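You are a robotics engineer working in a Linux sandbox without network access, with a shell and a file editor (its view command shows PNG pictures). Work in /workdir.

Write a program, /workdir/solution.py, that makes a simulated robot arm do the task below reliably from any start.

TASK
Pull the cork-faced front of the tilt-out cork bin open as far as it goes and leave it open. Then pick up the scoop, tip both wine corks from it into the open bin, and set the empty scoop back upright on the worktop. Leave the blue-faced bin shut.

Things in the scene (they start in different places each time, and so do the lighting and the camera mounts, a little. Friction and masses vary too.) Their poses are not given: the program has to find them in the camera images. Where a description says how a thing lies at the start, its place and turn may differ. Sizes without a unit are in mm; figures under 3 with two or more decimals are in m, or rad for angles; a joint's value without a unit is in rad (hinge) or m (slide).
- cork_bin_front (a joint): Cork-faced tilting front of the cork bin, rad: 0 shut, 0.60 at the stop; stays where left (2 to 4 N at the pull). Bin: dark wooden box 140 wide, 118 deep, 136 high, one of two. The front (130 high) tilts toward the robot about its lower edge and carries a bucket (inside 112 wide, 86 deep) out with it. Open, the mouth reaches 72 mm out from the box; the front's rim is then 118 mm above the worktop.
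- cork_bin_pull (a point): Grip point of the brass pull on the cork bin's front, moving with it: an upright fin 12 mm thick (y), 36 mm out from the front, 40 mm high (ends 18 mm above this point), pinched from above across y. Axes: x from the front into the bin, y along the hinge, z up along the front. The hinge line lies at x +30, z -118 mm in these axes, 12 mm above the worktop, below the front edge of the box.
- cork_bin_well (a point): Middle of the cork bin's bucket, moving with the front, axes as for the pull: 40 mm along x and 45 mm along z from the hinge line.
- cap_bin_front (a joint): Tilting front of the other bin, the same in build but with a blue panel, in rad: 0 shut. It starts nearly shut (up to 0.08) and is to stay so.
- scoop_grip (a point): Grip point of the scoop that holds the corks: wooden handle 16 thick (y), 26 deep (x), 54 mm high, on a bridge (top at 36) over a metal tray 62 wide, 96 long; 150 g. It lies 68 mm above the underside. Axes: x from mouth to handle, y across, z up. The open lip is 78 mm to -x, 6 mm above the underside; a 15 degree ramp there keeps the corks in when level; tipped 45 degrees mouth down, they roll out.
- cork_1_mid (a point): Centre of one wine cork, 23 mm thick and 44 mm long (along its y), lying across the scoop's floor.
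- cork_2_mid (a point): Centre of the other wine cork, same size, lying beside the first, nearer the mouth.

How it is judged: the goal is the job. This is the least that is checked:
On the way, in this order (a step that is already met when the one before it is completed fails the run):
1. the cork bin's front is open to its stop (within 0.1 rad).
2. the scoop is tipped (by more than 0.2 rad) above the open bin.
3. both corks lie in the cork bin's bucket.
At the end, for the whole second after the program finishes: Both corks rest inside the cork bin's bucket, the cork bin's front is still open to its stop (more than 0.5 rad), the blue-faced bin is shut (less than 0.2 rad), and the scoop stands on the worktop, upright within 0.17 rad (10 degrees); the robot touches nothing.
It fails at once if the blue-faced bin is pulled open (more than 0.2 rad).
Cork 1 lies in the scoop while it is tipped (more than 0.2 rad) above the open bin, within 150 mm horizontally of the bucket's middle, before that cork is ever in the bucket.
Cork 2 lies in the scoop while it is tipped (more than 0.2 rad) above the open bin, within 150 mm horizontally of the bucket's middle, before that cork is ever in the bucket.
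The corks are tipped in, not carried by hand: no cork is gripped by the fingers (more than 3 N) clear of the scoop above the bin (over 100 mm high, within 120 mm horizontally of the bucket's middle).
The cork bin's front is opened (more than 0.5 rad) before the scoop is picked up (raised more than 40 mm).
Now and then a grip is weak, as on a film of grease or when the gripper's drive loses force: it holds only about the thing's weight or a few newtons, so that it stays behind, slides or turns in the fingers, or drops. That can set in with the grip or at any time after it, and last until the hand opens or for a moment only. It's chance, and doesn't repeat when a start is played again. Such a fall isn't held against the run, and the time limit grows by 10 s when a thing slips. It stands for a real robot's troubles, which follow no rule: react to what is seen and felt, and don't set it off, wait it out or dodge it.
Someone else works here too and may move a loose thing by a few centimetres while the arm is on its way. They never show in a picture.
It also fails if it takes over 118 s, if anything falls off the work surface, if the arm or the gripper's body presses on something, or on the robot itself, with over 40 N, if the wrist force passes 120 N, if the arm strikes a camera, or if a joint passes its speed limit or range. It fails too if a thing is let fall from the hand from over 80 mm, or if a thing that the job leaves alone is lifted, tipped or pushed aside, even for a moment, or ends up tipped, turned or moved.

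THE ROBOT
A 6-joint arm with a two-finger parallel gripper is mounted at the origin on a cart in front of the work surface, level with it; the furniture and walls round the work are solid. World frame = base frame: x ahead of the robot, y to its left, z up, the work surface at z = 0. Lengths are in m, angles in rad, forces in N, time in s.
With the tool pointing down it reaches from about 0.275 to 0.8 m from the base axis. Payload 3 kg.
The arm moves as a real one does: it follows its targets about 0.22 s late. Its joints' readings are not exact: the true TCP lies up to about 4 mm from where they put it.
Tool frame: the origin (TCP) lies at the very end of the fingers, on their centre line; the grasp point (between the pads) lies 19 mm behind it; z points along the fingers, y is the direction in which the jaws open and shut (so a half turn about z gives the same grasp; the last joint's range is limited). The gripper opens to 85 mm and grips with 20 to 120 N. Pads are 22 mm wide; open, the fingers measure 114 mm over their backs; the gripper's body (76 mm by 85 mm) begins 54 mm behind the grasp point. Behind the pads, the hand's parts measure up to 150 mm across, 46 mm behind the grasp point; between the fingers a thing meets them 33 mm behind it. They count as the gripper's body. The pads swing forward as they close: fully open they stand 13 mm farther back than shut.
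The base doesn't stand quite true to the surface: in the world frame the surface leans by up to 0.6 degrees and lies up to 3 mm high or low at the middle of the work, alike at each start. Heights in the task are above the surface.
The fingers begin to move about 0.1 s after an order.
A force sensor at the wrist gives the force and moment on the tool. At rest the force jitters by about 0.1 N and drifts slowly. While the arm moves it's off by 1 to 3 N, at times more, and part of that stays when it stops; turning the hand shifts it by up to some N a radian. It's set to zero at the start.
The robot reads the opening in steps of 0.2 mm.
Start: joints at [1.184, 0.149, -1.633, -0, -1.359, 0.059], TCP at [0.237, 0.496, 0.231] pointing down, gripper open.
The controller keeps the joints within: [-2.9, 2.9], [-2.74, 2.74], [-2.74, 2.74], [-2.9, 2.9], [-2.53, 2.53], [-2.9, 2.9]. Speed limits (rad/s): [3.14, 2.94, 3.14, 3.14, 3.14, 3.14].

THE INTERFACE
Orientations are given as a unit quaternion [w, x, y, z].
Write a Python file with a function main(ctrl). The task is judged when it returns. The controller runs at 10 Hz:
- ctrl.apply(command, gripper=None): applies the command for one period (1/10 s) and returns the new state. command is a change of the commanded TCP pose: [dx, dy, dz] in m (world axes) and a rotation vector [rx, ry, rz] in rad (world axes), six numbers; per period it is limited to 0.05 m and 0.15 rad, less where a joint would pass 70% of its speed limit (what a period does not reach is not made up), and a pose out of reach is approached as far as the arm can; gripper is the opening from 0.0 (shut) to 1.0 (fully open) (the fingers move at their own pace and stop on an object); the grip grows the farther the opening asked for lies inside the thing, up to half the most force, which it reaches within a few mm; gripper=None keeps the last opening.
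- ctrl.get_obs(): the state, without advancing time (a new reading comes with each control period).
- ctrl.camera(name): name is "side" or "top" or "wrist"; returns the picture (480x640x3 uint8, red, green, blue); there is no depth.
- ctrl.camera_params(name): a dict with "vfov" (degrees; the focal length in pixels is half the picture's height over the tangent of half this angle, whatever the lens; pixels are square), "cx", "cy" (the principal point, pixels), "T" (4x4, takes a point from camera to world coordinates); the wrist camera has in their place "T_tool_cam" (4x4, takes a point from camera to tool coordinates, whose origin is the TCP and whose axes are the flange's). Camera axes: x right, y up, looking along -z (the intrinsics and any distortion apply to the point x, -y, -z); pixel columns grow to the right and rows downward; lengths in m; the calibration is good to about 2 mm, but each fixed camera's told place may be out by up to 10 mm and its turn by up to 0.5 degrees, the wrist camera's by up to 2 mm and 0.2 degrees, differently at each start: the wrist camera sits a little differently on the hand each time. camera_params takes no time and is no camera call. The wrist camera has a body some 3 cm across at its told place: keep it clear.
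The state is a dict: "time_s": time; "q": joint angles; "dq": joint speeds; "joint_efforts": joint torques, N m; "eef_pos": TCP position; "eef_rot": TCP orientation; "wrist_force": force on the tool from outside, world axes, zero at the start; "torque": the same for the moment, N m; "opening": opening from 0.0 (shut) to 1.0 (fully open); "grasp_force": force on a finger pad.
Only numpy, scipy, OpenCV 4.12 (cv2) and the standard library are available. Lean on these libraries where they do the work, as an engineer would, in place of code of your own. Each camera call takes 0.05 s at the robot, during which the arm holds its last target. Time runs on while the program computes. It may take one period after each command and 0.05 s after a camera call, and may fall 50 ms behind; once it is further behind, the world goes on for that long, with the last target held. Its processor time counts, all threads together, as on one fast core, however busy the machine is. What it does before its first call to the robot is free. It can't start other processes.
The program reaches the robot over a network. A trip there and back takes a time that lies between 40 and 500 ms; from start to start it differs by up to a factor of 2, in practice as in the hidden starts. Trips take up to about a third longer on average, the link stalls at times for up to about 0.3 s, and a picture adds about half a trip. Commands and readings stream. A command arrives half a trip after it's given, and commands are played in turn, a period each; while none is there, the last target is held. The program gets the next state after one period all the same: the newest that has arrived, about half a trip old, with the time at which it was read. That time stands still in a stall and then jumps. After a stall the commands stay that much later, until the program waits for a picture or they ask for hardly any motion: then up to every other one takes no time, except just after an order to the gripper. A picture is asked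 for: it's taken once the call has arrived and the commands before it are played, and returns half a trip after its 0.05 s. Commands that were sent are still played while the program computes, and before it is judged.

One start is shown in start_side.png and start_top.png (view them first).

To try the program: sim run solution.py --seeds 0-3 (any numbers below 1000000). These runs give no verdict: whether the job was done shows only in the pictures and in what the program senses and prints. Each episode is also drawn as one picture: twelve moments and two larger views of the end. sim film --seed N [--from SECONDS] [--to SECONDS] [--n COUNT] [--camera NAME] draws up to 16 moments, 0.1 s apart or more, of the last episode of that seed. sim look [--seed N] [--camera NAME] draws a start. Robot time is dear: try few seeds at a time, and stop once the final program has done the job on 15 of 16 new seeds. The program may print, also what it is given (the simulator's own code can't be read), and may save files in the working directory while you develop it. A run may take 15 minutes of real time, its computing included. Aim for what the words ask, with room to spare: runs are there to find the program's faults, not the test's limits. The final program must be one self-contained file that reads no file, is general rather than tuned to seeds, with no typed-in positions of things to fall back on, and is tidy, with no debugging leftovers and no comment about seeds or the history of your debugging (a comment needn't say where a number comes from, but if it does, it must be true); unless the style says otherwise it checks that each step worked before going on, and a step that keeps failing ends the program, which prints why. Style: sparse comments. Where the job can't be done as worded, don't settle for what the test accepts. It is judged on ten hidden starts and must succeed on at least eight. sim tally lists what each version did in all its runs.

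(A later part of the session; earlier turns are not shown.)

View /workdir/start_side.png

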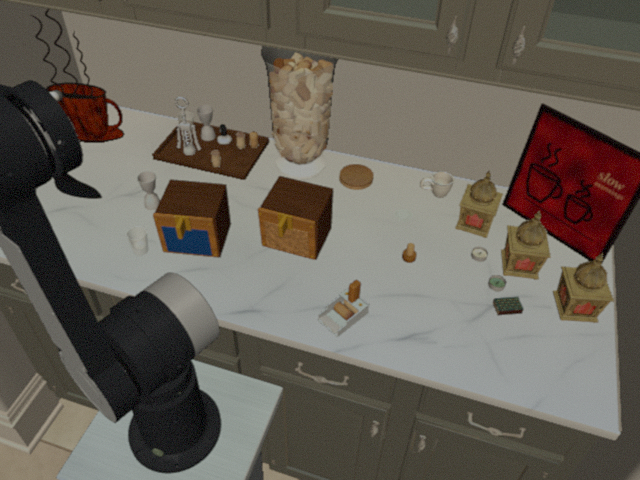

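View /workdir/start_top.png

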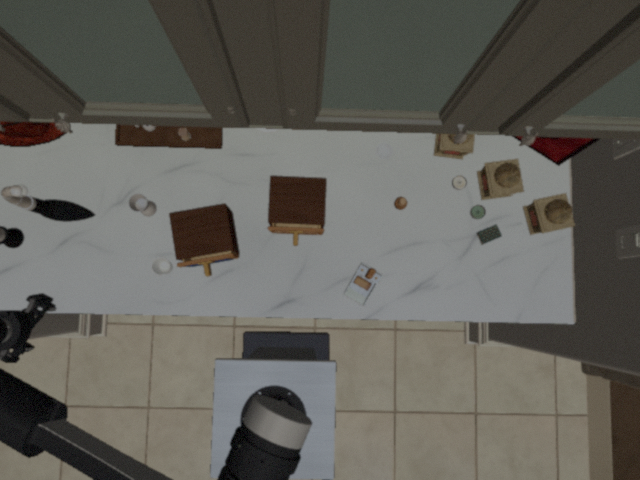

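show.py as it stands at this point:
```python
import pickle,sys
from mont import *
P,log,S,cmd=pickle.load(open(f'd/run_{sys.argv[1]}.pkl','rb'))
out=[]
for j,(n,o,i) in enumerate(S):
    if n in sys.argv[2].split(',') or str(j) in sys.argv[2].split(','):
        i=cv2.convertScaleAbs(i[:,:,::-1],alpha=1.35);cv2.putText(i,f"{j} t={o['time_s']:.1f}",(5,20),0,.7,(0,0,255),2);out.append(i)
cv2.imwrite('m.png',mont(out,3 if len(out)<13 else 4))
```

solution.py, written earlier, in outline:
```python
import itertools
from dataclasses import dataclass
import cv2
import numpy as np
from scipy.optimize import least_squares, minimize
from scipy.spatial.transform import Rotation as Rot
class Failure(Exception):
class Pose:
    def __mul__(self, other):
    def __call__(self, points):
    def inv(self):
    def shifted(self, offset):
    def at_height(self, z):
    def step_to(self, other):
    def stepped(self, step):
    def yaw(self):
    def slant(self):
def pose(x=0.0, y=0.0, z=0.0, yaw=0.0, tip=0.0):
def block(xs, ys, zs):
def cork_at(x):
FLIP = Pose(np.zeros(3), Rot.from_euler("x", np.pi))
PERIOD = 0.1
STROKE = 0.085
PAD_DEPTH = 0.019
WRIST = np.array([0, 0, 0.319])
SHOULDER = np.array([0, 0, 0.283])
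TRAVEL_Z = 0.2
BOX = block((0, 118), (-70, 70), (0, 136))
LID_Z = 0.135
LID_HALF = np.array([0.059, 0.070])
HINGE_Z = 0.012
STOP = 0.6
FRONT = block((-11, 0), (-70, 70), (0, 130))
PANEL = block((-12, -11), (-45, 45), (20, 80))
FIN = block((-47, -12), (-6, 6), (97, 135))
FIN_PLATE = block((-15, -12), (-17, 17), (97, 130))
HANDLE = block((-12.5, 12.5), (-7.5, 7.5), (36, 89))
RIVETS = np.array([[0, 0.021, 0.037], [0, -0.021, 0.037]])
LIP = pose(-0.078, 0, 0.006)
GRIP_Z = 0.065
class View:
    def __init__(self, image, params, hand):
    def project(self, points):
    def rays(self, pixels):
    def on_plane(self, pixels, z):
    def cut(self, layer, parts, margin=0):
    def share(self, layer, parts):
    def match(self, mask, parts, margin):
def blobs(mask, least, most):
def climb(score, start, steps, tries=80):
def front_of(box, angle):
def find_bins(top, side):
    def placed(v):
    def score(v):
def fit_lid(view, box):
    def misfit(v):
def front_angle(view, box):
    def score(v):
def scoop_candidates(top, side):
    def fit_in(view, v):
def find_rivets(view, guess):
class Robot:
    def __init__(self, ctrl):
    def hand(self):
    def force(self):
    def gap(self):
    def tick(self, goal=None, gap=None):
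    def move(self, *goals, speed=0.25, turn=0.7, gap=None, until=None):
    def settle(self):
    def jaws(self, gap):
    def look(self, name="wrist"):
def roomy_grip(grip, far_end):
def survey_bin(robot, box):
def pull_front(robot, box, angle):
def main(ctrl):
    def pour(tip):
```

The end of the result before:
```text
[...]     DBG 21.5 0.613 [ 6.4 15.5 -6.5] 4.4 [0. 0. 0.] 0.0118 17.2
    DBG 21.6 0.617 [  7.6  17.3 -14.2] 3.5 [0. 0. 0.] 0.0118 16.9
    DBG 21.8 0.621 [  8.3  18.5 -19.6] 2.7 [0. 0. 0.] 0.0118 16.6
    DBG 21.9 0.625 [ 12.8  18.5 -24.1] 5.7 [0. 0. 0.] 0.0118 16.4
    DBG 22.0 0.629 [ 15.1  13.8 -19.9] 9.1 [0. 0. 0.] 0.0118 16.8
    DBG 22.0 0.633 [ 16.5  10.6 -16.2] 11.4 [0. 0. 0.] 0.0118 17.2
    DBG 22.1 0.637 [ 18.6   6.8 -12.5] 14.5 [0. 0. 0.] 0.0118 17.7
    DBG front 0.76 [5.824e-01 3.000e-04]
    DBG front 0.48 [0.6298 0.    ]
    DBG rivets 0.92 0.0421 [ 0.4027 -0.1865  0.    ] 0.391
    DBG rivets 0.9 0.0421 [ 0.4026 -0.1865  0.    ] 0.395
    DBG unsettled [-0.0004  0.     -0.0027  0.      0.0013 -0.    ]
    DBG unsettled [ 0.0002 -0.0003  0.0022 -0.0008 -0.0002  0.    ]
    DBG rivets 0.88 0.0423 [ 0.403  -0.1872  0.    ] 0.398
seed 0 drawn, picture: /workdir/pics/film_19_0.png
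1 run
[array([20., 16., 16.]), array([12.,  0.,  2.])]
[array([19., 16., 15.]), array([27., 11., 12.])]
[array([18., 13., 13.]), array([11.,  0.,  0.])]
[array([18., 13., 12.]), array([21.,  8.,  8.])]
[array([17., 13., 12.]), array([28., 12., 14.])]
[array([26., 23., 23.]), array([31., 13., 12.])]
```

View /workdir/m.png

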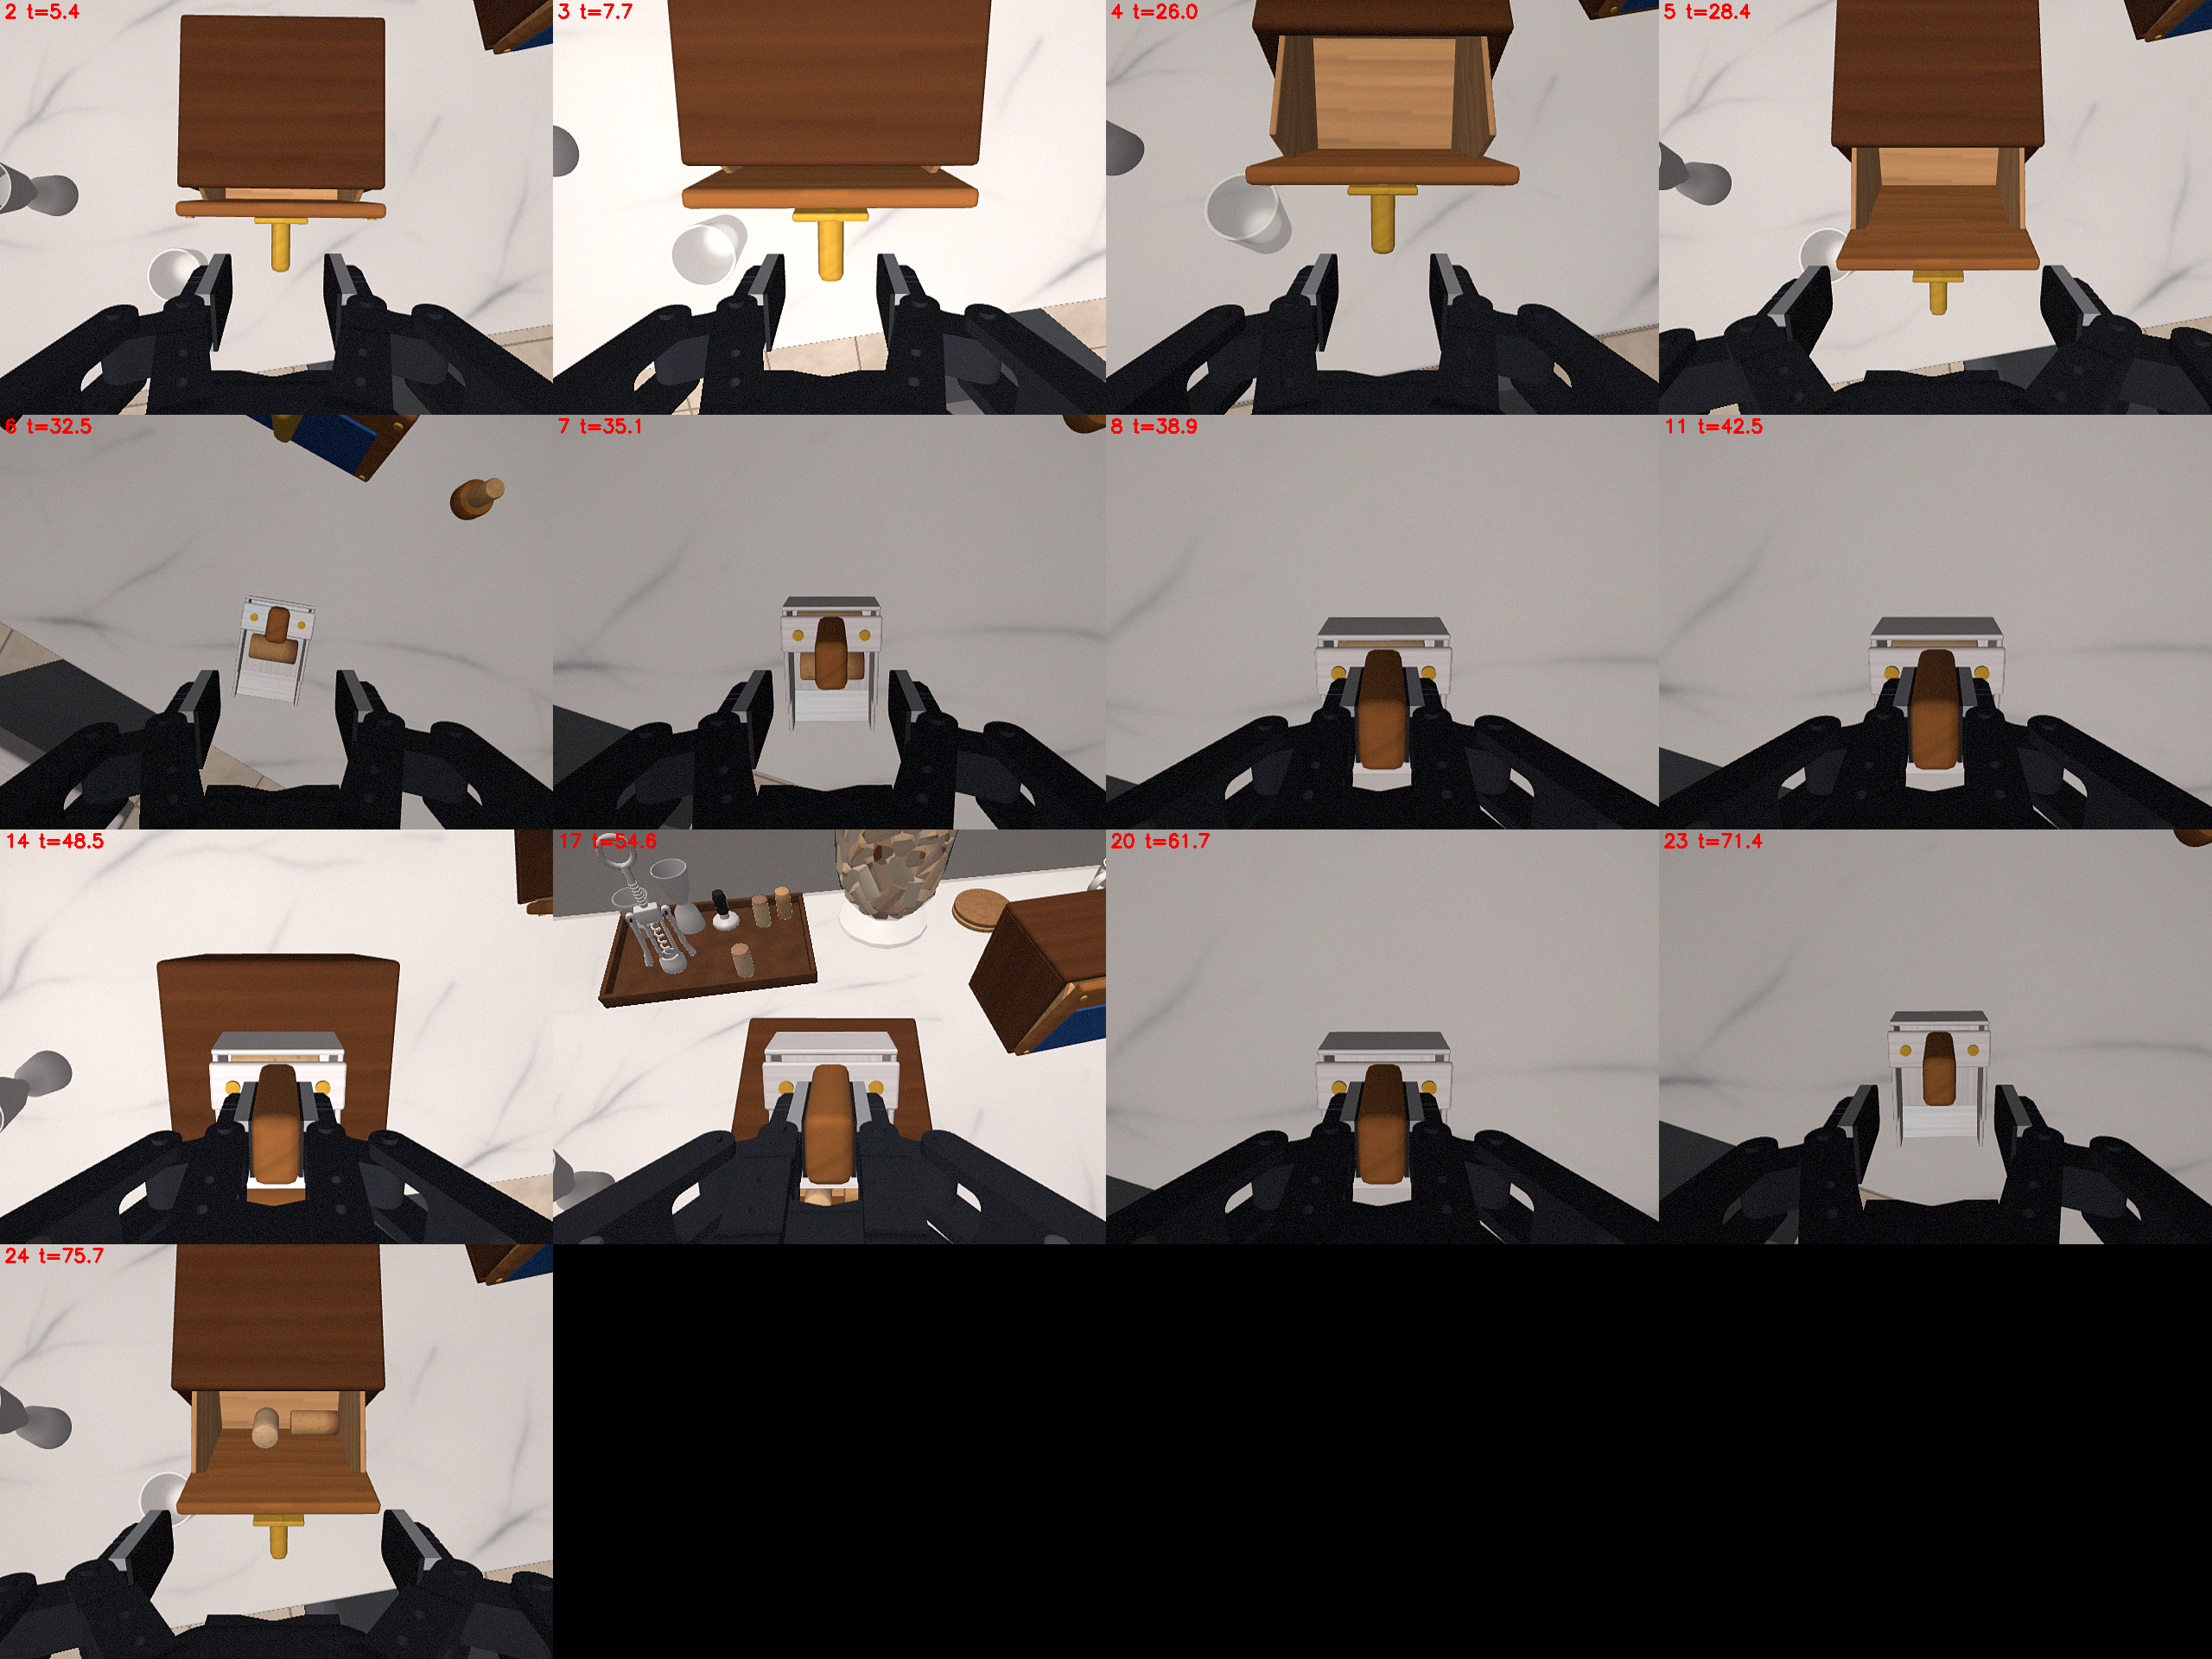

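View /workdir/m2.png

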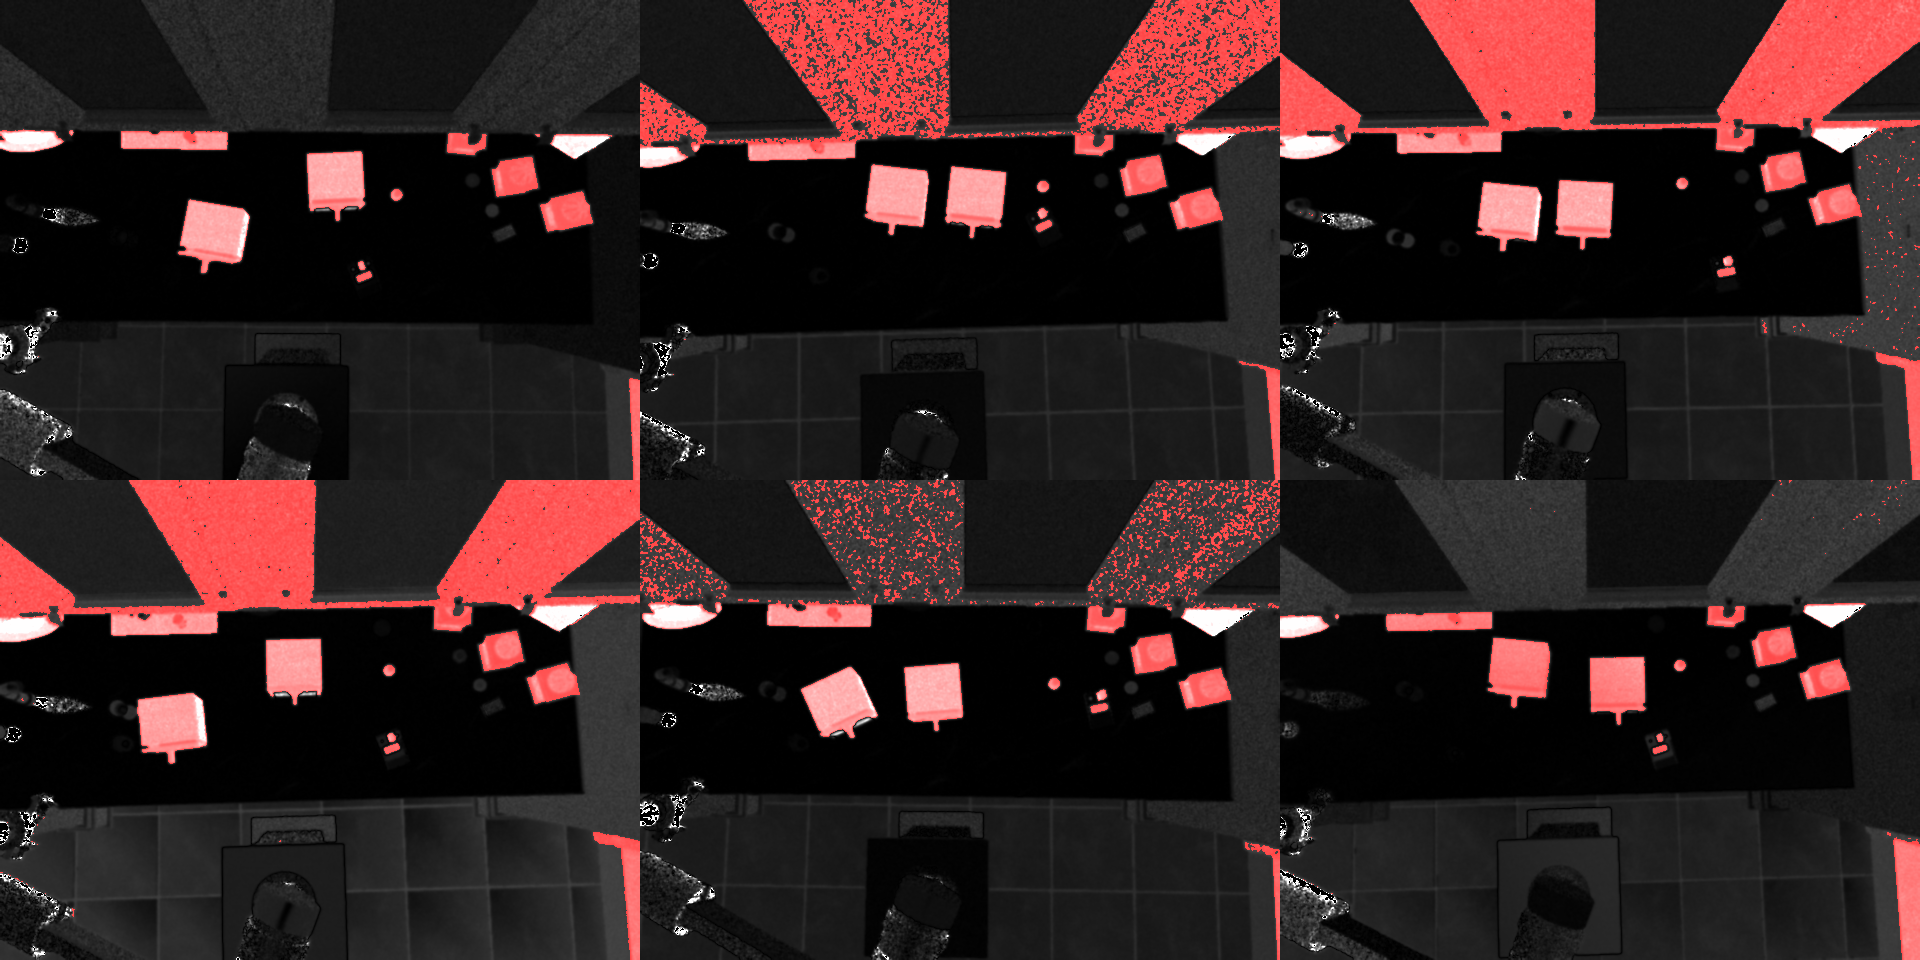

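```bash
cd /workdir; cp d/run_3595214.pkl d/first.pkl; cat > lg.py <<'E'
import pickle,sys
from solution import *
np.set_printoptions(suppress=True,linewidth=200)
P,log,S,cmd=pickle.load(open(f'd/run_{sys.argv[1]}.pkl','rb'))
for j,(o,c) in enumerate(zip(log,cmd)):
    if float(sys.argv[2])<o['time_s']<float(sys.argv[3]) and (j%int(sys.argv[4])==0 or c[1] is not None):
        R=Rot.from_quat(o['eef_rot'],scalar_first=True)*FLIP.R
        print(round(o['time_s'],1),(o['eef_pos']*1000).round(1),round(R.as_euler('ZYX')[1],2),'F',o['wrist_force'].round(1),'T',R.inv().apply(o['torque']).round(3),round(o['opening']*85,1),round(o['grasp_force'],1),c[1] or '')
E
python3 lg.py 3595214 35 70 2; python3 show.py 3595214 side,top
```

View /workdir/m.png

```text
35.3 [ 402.8 -186.2  105.5] -0.0 F [ 0.5 -0.2  0.2] T [-0.01  -0.002 -0.006] 50.1 0.0 
35.5 [ 402.8 -186.2  105.5] -0.0 F [ 0.6 -0.3  0.1] T [-0.023 -0.006 -0.014] 50.1 0.0 
35.7 [ 402.9 -186.2  105.4] -0.0 F [ 0.5 -0.3  0.4] T [-0.011 -0.027 -0.006] 50.1 0.0 
35.9 [ 403.  -186.3  101.7] -0.0 F [ 0.2 -0.4  0.6] T [-0.009 -0.005 -0.002] 50.1 0.0 
36.1 [ 402.9 -186.3   92.5] -0.0 F [0.8 0.6 0.7] T [-0.004 -0.008 -0.021] 50.1 0.0 
36.3 [ 402.7 -186.2   77.4] -0.0 F [ 0.1 -0.5 -0.2] T [-0.014 -0.01  -0.005] 50.1 0.0 
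36.5 [ 402.7 -186.2   63. ] -0.0 F [ 1.  -0.2 -0.1] T [ 0.002 -0.026 -0.012] 50.1 0.0 
36.7 [ 402.6 -186.2   52.9] -0.0 F [ 0.3 -0.2 -0.5] T [-0.004  0.019 -0.004] 50.1 0.0 
36.9 [ 402.6 -186.2   47.7] -0.0 F [ 0.2 -0.3  0.2] T [-0.003  0.001 -0.009] 50.1 0.0 
37.1 [ 402.8 -186.3   46.9] -0.0 F [ 0.6 -0.2  0.1] T [-0.019 -0.015 -0.006] 50.1 0.0 
37.3 [ 402.8 -186.2   46.7] -0.0 F [ 0.5 -0.2  0.3] T [-0.007 -0.016 -0.   ] 50.1 0.0 
37.5 [ 402.7 -186.2   46.6] -0.0 F [ 0.6 -0.3  0.1] T [-0.02  -0.01  -0.007] 50.1 0.0 
37.7 [ 402.7 -186.2   46.5] -0.0 F [ 0.5 -0.3  0.1] T [-0.015 -0.01  -0.009] 34.4 0.0 
37.9 [ 402.9 -186.3   46.7] -0.0 F [ 1.5 -1.  19.9] T [ 0.372 -0.03  -0.013] 15.2 59.7 
38.0 [ 402.9 -186.3   46.7] -0.0 F [ 1.6 -1.  19.7] T [ 0.344 -0.009 -0.025] 15.2 59.6 
40.6 [ 402.9 -186.3   46.7] -0.0 F [ 1.7 -1.  19.8] T [ 0.353 -0.016 -0.013] 15.2 59.6 
40.8 [ 402.9 -186.3   46.7] -0.0 F [ 1.6 -1.1 19.9] T [ 0.335 -0.008 -0.014] 15.2 59.6 
41.0 [ 402.9 -186.3   46.7] -0.0 F [ 1.7 -1.  19.9] T [ 0.338 -0.002 -0.021] 15.2 59.6 
41.1 [ 403.  -186.3   46.8] -0.0 F [ 2.  -1.  18.8] T [ 0.275 -0.072 -0.011] 15.2 59.6 
41.4 [ 398.8 -184.7   51.5] 0.01 F [ 0.6  0.1 -2.6] T [-0.004 -0.033 -0.015] 15.2 58.4 
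41.5 [ 401.1 -185.6   62.5] 0.0 F [ 0.2 -0.3 -1.3] T [-0.005 -0.043 -0.003] 15.2 58.4 
41.8 [ 402.2 -186.    65.5] -0.0 F [ 0.1  0.1 -2. ] T [-0.002 -0.024 -0.002] 15.2 58.4 
44.3 [ 402.7 -186.2   66.5] -0.0 F [ 0.4 -0.2 -2.1] T [-0.013 -0.021 -0.003] 15.2 58.5 
44.5 [ 402.7 -186.2   66.5] -0.0 F [ 0.3 -0.2 -2.2] T [-0.004 -0.029 -0.005] 15.2 58.4 
44.6 [ 402.6 -186.1   66.5] -0.0 F [ 0.6 -0.5 -2.6] T [-0.025 -0.036  0.011] 15.2 58.5 
44.8 [ 402.4 -186.9   76.5] 0.01 F [-0.   0.2 -2.7] T [-0.017 -0.029 -0.003] 15.2 58.5 
45.0 [ 403.3 -186.3   98.1] 0.02 F [ 1.1 -0.3 -1.4] T [-0.001 -0.051  0.001] 15.2 58.4 
45.2 [ 405.5 -185.9  146. ] 0.05 F [-0.6 -1.3 -1.5] T [-0.011 -0.084 -0.004] 15.2 58.5 
45.5 [ 408.3 -181.8  196.3] 0.08 F [-0.6 -2.  -1.4] T [-0.09  -0.035  0.   ] 15.2 58.5 
45.7 [ 415.6 -154.8  213.8] 0.1 F [-0.2  0.3 -2.4] T [-0.03 -0.1  -0.  ] 15.2 58.5 
45.9 [ 425.8 -114.6  217.8] 0.1 F [ 1.5 -1.4 -2.6] T [ 0.001 -0.134  0.001] 15.2 58.5 
46.1 [439.3 -64.3 222.1] 0.09 F [ 0.7 -1.3 -1.8] T [ 0.002 -0.128 -0.011] 15.2 58.5 
46.2 [449.7 -23.2 222.3] 0.09 F [ 0.6 -1.4 -1.2] T [ 0.    -0.13   0.002] 15.2 58.5 
46.4 [461.6  23.8 222.5] 0.09 F [ 2.2  1.1 -3.4] T [-0.017 -0.12  -0.009] 15.2 58.5 
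46.6 [473.   68.9 222.8] 0.09 F [ 1.7 -0.4 -2.2] T [ 0.    -0.122 -0.008] 15.2 58.5 
46.9 [486.4 121.9 223.2] 0.08 F [ 1.   1.2 -2.5] T [-0.004 -0.146 -0.007] 15.2 58.5 
47.0 [493.2 160.4 220.5] 0.08 F [ 0.1 -1.2 -1.8] T [ 0.025 -0.109 -0.003] 15.2 58.5 
47.2 [495.1 173.8 209.7] 0.03 F [ 1.4 -0.4 -3.3] T [-0.004 -0.076 -0.011] 15.2 58.5 
47.4 [493.4 176.2 202.9] 0.0 F [ 0.7 -0.5 -1.7] T [-0.    -0.045 -0.017] 15.2 58.5 
47.6 [492.9 176.4 200.2] 0.0 F [ 0.6 -0.6 -2.1] T [-0.025 -0.051 -0.017] 15.2 58.5 
50.1 [492.4 176.6 198.7] -0.0 F [ 0.4 -0.4 -1.8] T [-0.026 -0.045  0.011] 15.2 58.5 
50.3 [492.4 176.5 198.7] -0.0 F [ 0.7 -0.6 -1.9] T [-0.019 -0.051 -0.003] 15.2 58.5 
50.5 [492.4 176.5 198.7] -0.0 F [ 0.6 -0.5 -1.8] T [-0.012 -0.046 -0.01 ] 15.2 58.5 
50.7 [492.3 176.4 198.8] -0.01 F [ 0.7 -0.5 -1.6] T [-0.024 -0.041 -0.01 ] 15.2 58.5 
50.8 [491.6 176.6 199.6] -0.02 F [ 0.1 -0.1 -1.5] T [-0.021 -0.022 -0.018] 15.2 58.5 
51.1 [488.4 176.9 203.8] -0.09 F [ 0.1 -0.6 -2.6] T [-0.019  0.058 -0.014] 15.2 58.5 
51.3 [485.6 177.5 207.3] -0.15 F [ 0.7 -0.7 -1.3] T [-0.02   0.121  0.003] 15.2 58.5 
51.5 [481.8 178.  211.1] -0.22 F [ 0.9  0.2 -2. ] T [-0.012  0.187 -0.001] 15.2 58.5 
51.7 [478.2 178.6 214.2] -0.28 F [ 0.1 -0.4 -1.6] T [-0.012  0.247 -0.001] 15.2 58.5 
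51.9 [474.  179.2 217.4] -0.35 F [-0.1 -0.7 -1.7] T [-0.009  0.315 -0.007] 15.2 61.2 
52.1 [469.6 179.9 220.2] -0.42 F [ 0.2 -0.2 -1.8] T [-0.027  0.377 -0.014] 15.2 61.2 
52.3 [464.7 180.6 222.8] -0.49 F [ 0.3 -0.8 -1.2] T [-0.025  0.434 -0.01 ] 15.2 61.2 
52.4 [461.  181.2 224.5] -0.54 F [ 0.3 -1.3 -0.1] T [-0.019  0.496 -0.018] 15.2 61.2 
52.7 [454.6 182.3 226.8] -0.62 F [ 1.  -0.4 -1.4] T [-0.002  0.548 -0.013] 15.2 61.2 
52.9 [449.7 183.  228.1] -0.69 F [ 0.8  0.1 -0.8] T [-0.012  0.601 -0.014] 15.2 61.3 
53.1 [444.3 184.  229.2] -0.75 F [-0.2 -0.6 -0.8] T [-0.005  0.675 -0.004] 15.2 61.3 
53.3 [439.7 186.1 229.8] -0.81 F [ 0.4 -1.  -0.9] T [-0.005  0.714 -0.009] 15.2 61.3 
53.5 [437.4 187.7 230.2] -0.84 F [-0.1 -0.4 -0.4] T [ 0.002  0.726 -0.006] 15.2 61.3 
53.7 [436.8 186.4 230.4] -0.85 F [ 0.5 -0.3 -1.1] T [-0.002  0.737 -0.009] 15.2 61.3 
56.2 [436.5 185.5 230.2] -0.85 F [ 0.4 -0.6 -0.9] T [-0.004  0.726 -0.001] 15.2 61.3 
56.3 [436.6 185.5 230.2] -0.85 F [ 0.3 -0.5 -1. ] T [-0.016  0.721 -0.005] 15.2 61.3 
56.6 [436.5 185.5 230.2] -0.85 F [ 0.3 -0.6 -1. ] T [-0.007  0.736 -0.017] 15.2 61.3 
56.7 [436.2 185.5 229.7] -0.85 F [ 0.9 -1.2 -0.3] T [-0.011  0.691 -0.001] 15.2 61.3 
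57.0 [439.5 183.3 228.6] -0.78 F [-0.5  0.3 -1.3] T [0.007 0.702 0.004] 15.2 61.3 
57.2 [449.1 183.9 227.3] -0.67 F [ 0.1  0.4 -1.7] T [ 0.039  0.587 -0.004] 15.2 61.3 
57.4 [458.8 181.8 224.3] -0.54 F [-0.1 -1.8 -2.3] T [-0.005  0.49  -0.012] 15.2 61.3 
57.6 [468.5 180.2 219.6] -0.4 F [ 0.8 -0.5 -0.5] T [-0.013  0.37   0.006] 15.2 61.2 
57.7 [475.3 179.2 217. ] -0.28 F [-0.4 -0.6 -1.3] T [-0.002  0.253  0.003] 15.2 61.2 
58.0 [483.2 178.2 216.9] -0.13 F [ 0.6  0.2 -1.5] T [0.012 0.101 0.005] 15.2 61.2 
58.1 [486.4 172.5 216.4] -0.05 F [ 1.7  0.7 -1. ] T [ 0.118 -0.033 -0.005] 15.2 61.2 
58.4 [481.5 130.1 215.8] -0.01 F [2.  0.7 0.6] T [ 0.017 -0.05  -0.002] 15.2 61.2 
58.5 [470.3  83.5 216.3] -0.0 F [-1.4  0.4 -0.7] T [ 0.014 -0.037 -0.005] 15.2 61.2 
58.8 [458.1  31.9 216.6] -0.0 F [-0.  -1.8 -1.1] T [ 0.003 -0.038 -0.007] 15.2 61.2 
58.9 [448.1  -9.8 216.7] -0.0 F [ 1.1  0.1 -2.5] T [-0.007 -0.019 -0.005] 15.2 61.2 
59.1 [437.7 -53.1 216.8] 0.0 F [ 1.2 -1.2 -0.8] T [ 0.003 -0.04   0.003] 15.2 61.2 
59.4 [ 424.5 -108.1  216.9] 0.0 F [ 0.  -0.3 -0.8] T [-0.016 -0.044  0.012] 15.2 61.2 
59.6 [ 410.5 -152.8  216.5] 0.0 F [-0.5 -0.6 -1.3] T [-0.063  0.002  0.01 ] 15.2 61.2 
59.7 [ 406.5 -177.9  203. ] -0.0 F [ 1.3 -1.1  0. ] T [-0.073 -0.023  0.001] 15.2 61.2 
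59.9 [ 404.8 -184.1  157.1] 0.0 F [-0.4 -0.7 -1.2] T [-0.004 -0.022  0.005] 15.2 61.2 
60.2 [ 404.8 -185.   106.3] 0.0 F [ 1.9 -0.1 -2.8] T [-0.016 -0.03   0.002] 15.2 61.2 
60.3 [ 404.3 -184.8   75.6] 0.0 F [ 1.8 -0.5 -1.9] T [-0.008 -0.026 -0.018] 15.2 61.2 
60.6 [ 403.4 -185.5   60.2] -0.0 F [ 0.4 -0.4 -2. ] T [-0.005 -0.018  0.004] 15.2 61.2 
60.8 [ 403.1 -186.3   57.7] -0.0 F [ 0.3 -0.4 -1.5] T [-0.012 -0.032 -0.009] 15.2 61.2 
63.2 [ 402.7 -186.3   56.5] -0.0 F [ 0.6 -0.3 -1.6] T [ 0.007 -0.023 -0.012] 15.2 61.2 
63.4 [ 402.7 -186.3   56.5] -0.0 F [ 0.6 -0.2 -1.5] T [-0.001 -0.028 -0.01 ] 15.2 61.2 
63.6 [ 402.7 -186.3   56.5] -0.0 F [ 0.6 -0.4 -1.5] T [-0.008 -0.032 -0.007] 15.2 61.2 
63.8 [ 402.7 -186.3   56.5] -0.0 F [ 0.6 -0.2 -1.5] T [-0.017 -0.037  0.002] 15.2 61.2 
64.0 [ 403.  -186.4   55.7] -0.0 F [ 0.3 -0.  -1.6] T [-0.006 -0.03   0.007] 15.2 61.2 
64.2 [ 402.4 -186.1   54. ] -0.0 F [ 0.1 -0.2 -1.4] T [ 0.018 -0.022  0.007] 15.2 61.2 
64.4 [ 402.6 -186.3   52.9] -0.0 F [ 0.2 -0.1 -1.3] T [-0.002 -0.023 -0.002] 15.2 61.2 
64.6 [ 402.7 -186.3   51.6] -0.0 F [ 0.5  0.1 -1.3] T [-0.    -0.018 -0.014] 15.2 61.2 
64.8 [ 402.7 -186.3   49.8] -0.0 F [ 0.4 -0.3 -1.4] T [ 0.001 -0.033 -0.006] 15.2 61.2 
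65.0 [ 402.7 -186.3   48.3] -0.0 F [ 0.4 -0.1 -1.5] T [-0.008 -0.029 -0.007] 15.2 61.2 
65.2 [ 402.7 -186.3   46.9] -0.0 F [-0.5 -1.2  8.2] T [0.137 0.242 0.019] 15.2 62.6 
65.4 [ 402.9 -186.4   46.8] -0.0 F [-3.4 -2.6 27.1] T [0.569 0.909 0.062] 15.2 65.0 
65.6 [ 403.  -186.5   46.7] -0.0 F [-5.1 -3.  36.9] T [0.879 1.216 0.088] 15.2 66.3 
65.8 [ 403.  -186.5   46.7] -0.0 F [-5.7 -3.2 39. ] T [0.931 1.332 0.095] 15.2 66.6 
66.0 [ 403.  -186.5   46.7] -0.0 F [-5.7 -3.1 39.1] T [0.94  1.328 0.106] 15.2 66.6 
66.2 [ 403.  -186.5   46.7] -0.0 F [-5.8 -3.1 39.2] T [0.948 1.337 0.092] 15.2 66.6 
66.4 [ 403.  -186.5   46.7] -0.0 F [-5.8 -3.1 39.3] T [0.949 1.34  0.096] 15.2 66.6 
66.6 [ 403.  -186.5   46.7] -0.0 F [-5.7 -3.1 39.2] T [0.948 1.331 0.083] 15.2 66.6 
66.8 [ 403.  -186.5   46.7] -0.0 F [-5.7 -3.  39.3] T [0.928 1.337 0.095] 15.2 66.6 
67.0 [ 403.  -186.5   46.7] -0.0 F [-5.8 -3.1 39.4] T [0.943 1.347 0.089] 15.2 66.6 0.5882352941176471
67.2 [ 403.  -186.5   46.7] -0.0 F [-5.7 -3.1 39.2] T [0.934 1.347 0.09 ] 15.2 66.6 
67.4 [ 403.  -186.5   46.7] -0.0 F [-5.7 -3.1 39.1] T [0.943 1.329 0.09 ] 15.2 66.6 
67.6 [ 403.4 -186.6   45.3] -0.0 F [ 0.7 -0.2  0.5] T [-0.029 -0.037 -0.007] 27.2 0.0 
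67.8 [ 402.9 -186.4   44.4] -0.0 F [ 0.5 -0.1  0. ] T [-0.012 -0.018 -0.005] 49.9 0.0 
68.0 [ 402.9 -186.4   44.4] -0.0 F [ 0.6 -0.2  0.2] T [-0.014 -0.008 -0.001] 50.1 0.0 
68.2 [ 402.9 -186.4   44.4] -0.0 F [ 0.6 -0.2  0.1] T [-0.015 -0.006  0.001] 50.1 0.0 
68.4 [ 402.9 -186.4   44.4] -0.0 F [ 0.7 -0.3  0.1] T [-0.019 -0.017 -0.008] 50.1 0.0 
68.6 [ 402.9 -186.4   44.4] -0.0 F [ 0.6 -0.3  0.1] T [-0.006 -0.027 -0.004] 50.1 0.0 
68.8 [ 400.  -185.3   45.5] 0.01 F [ 0.6  0.1 -0.6] T [-0.003 -0.015 -0.001] 50.1 0.0 
69.0 [ 399.4 -185.    70.4] 0.01 F [ 0.   0.4 -0.4] T [-0.021  0.    -0.005] 50.1 0.0 
69.2 [ 402.4 -186.2   94.6] -0.0 F [ 0.4 -0.2  0.5] T [-0.025  0.006 -0.01 ] 50.1 0.0 
69.4 [ 402.3 -186.2  100.6] -0.0 F [ 0.  -0.1 -0.2] T [-0.007  0.001  0.006] 50.1 0.0 
69.6 [ 402.1 -186.   102.2] 0.0 F [ 0.4 -0.2 -0.3] T [-0.014 -0.01  -0.007] 50.1 0.0 
69.8 [ 402.2 -186.1  102.6] 0.0 F [ 0.4 -0.1 -0.3] T [ 0.003 -0.017 -0.014] 50.1 0.0
```

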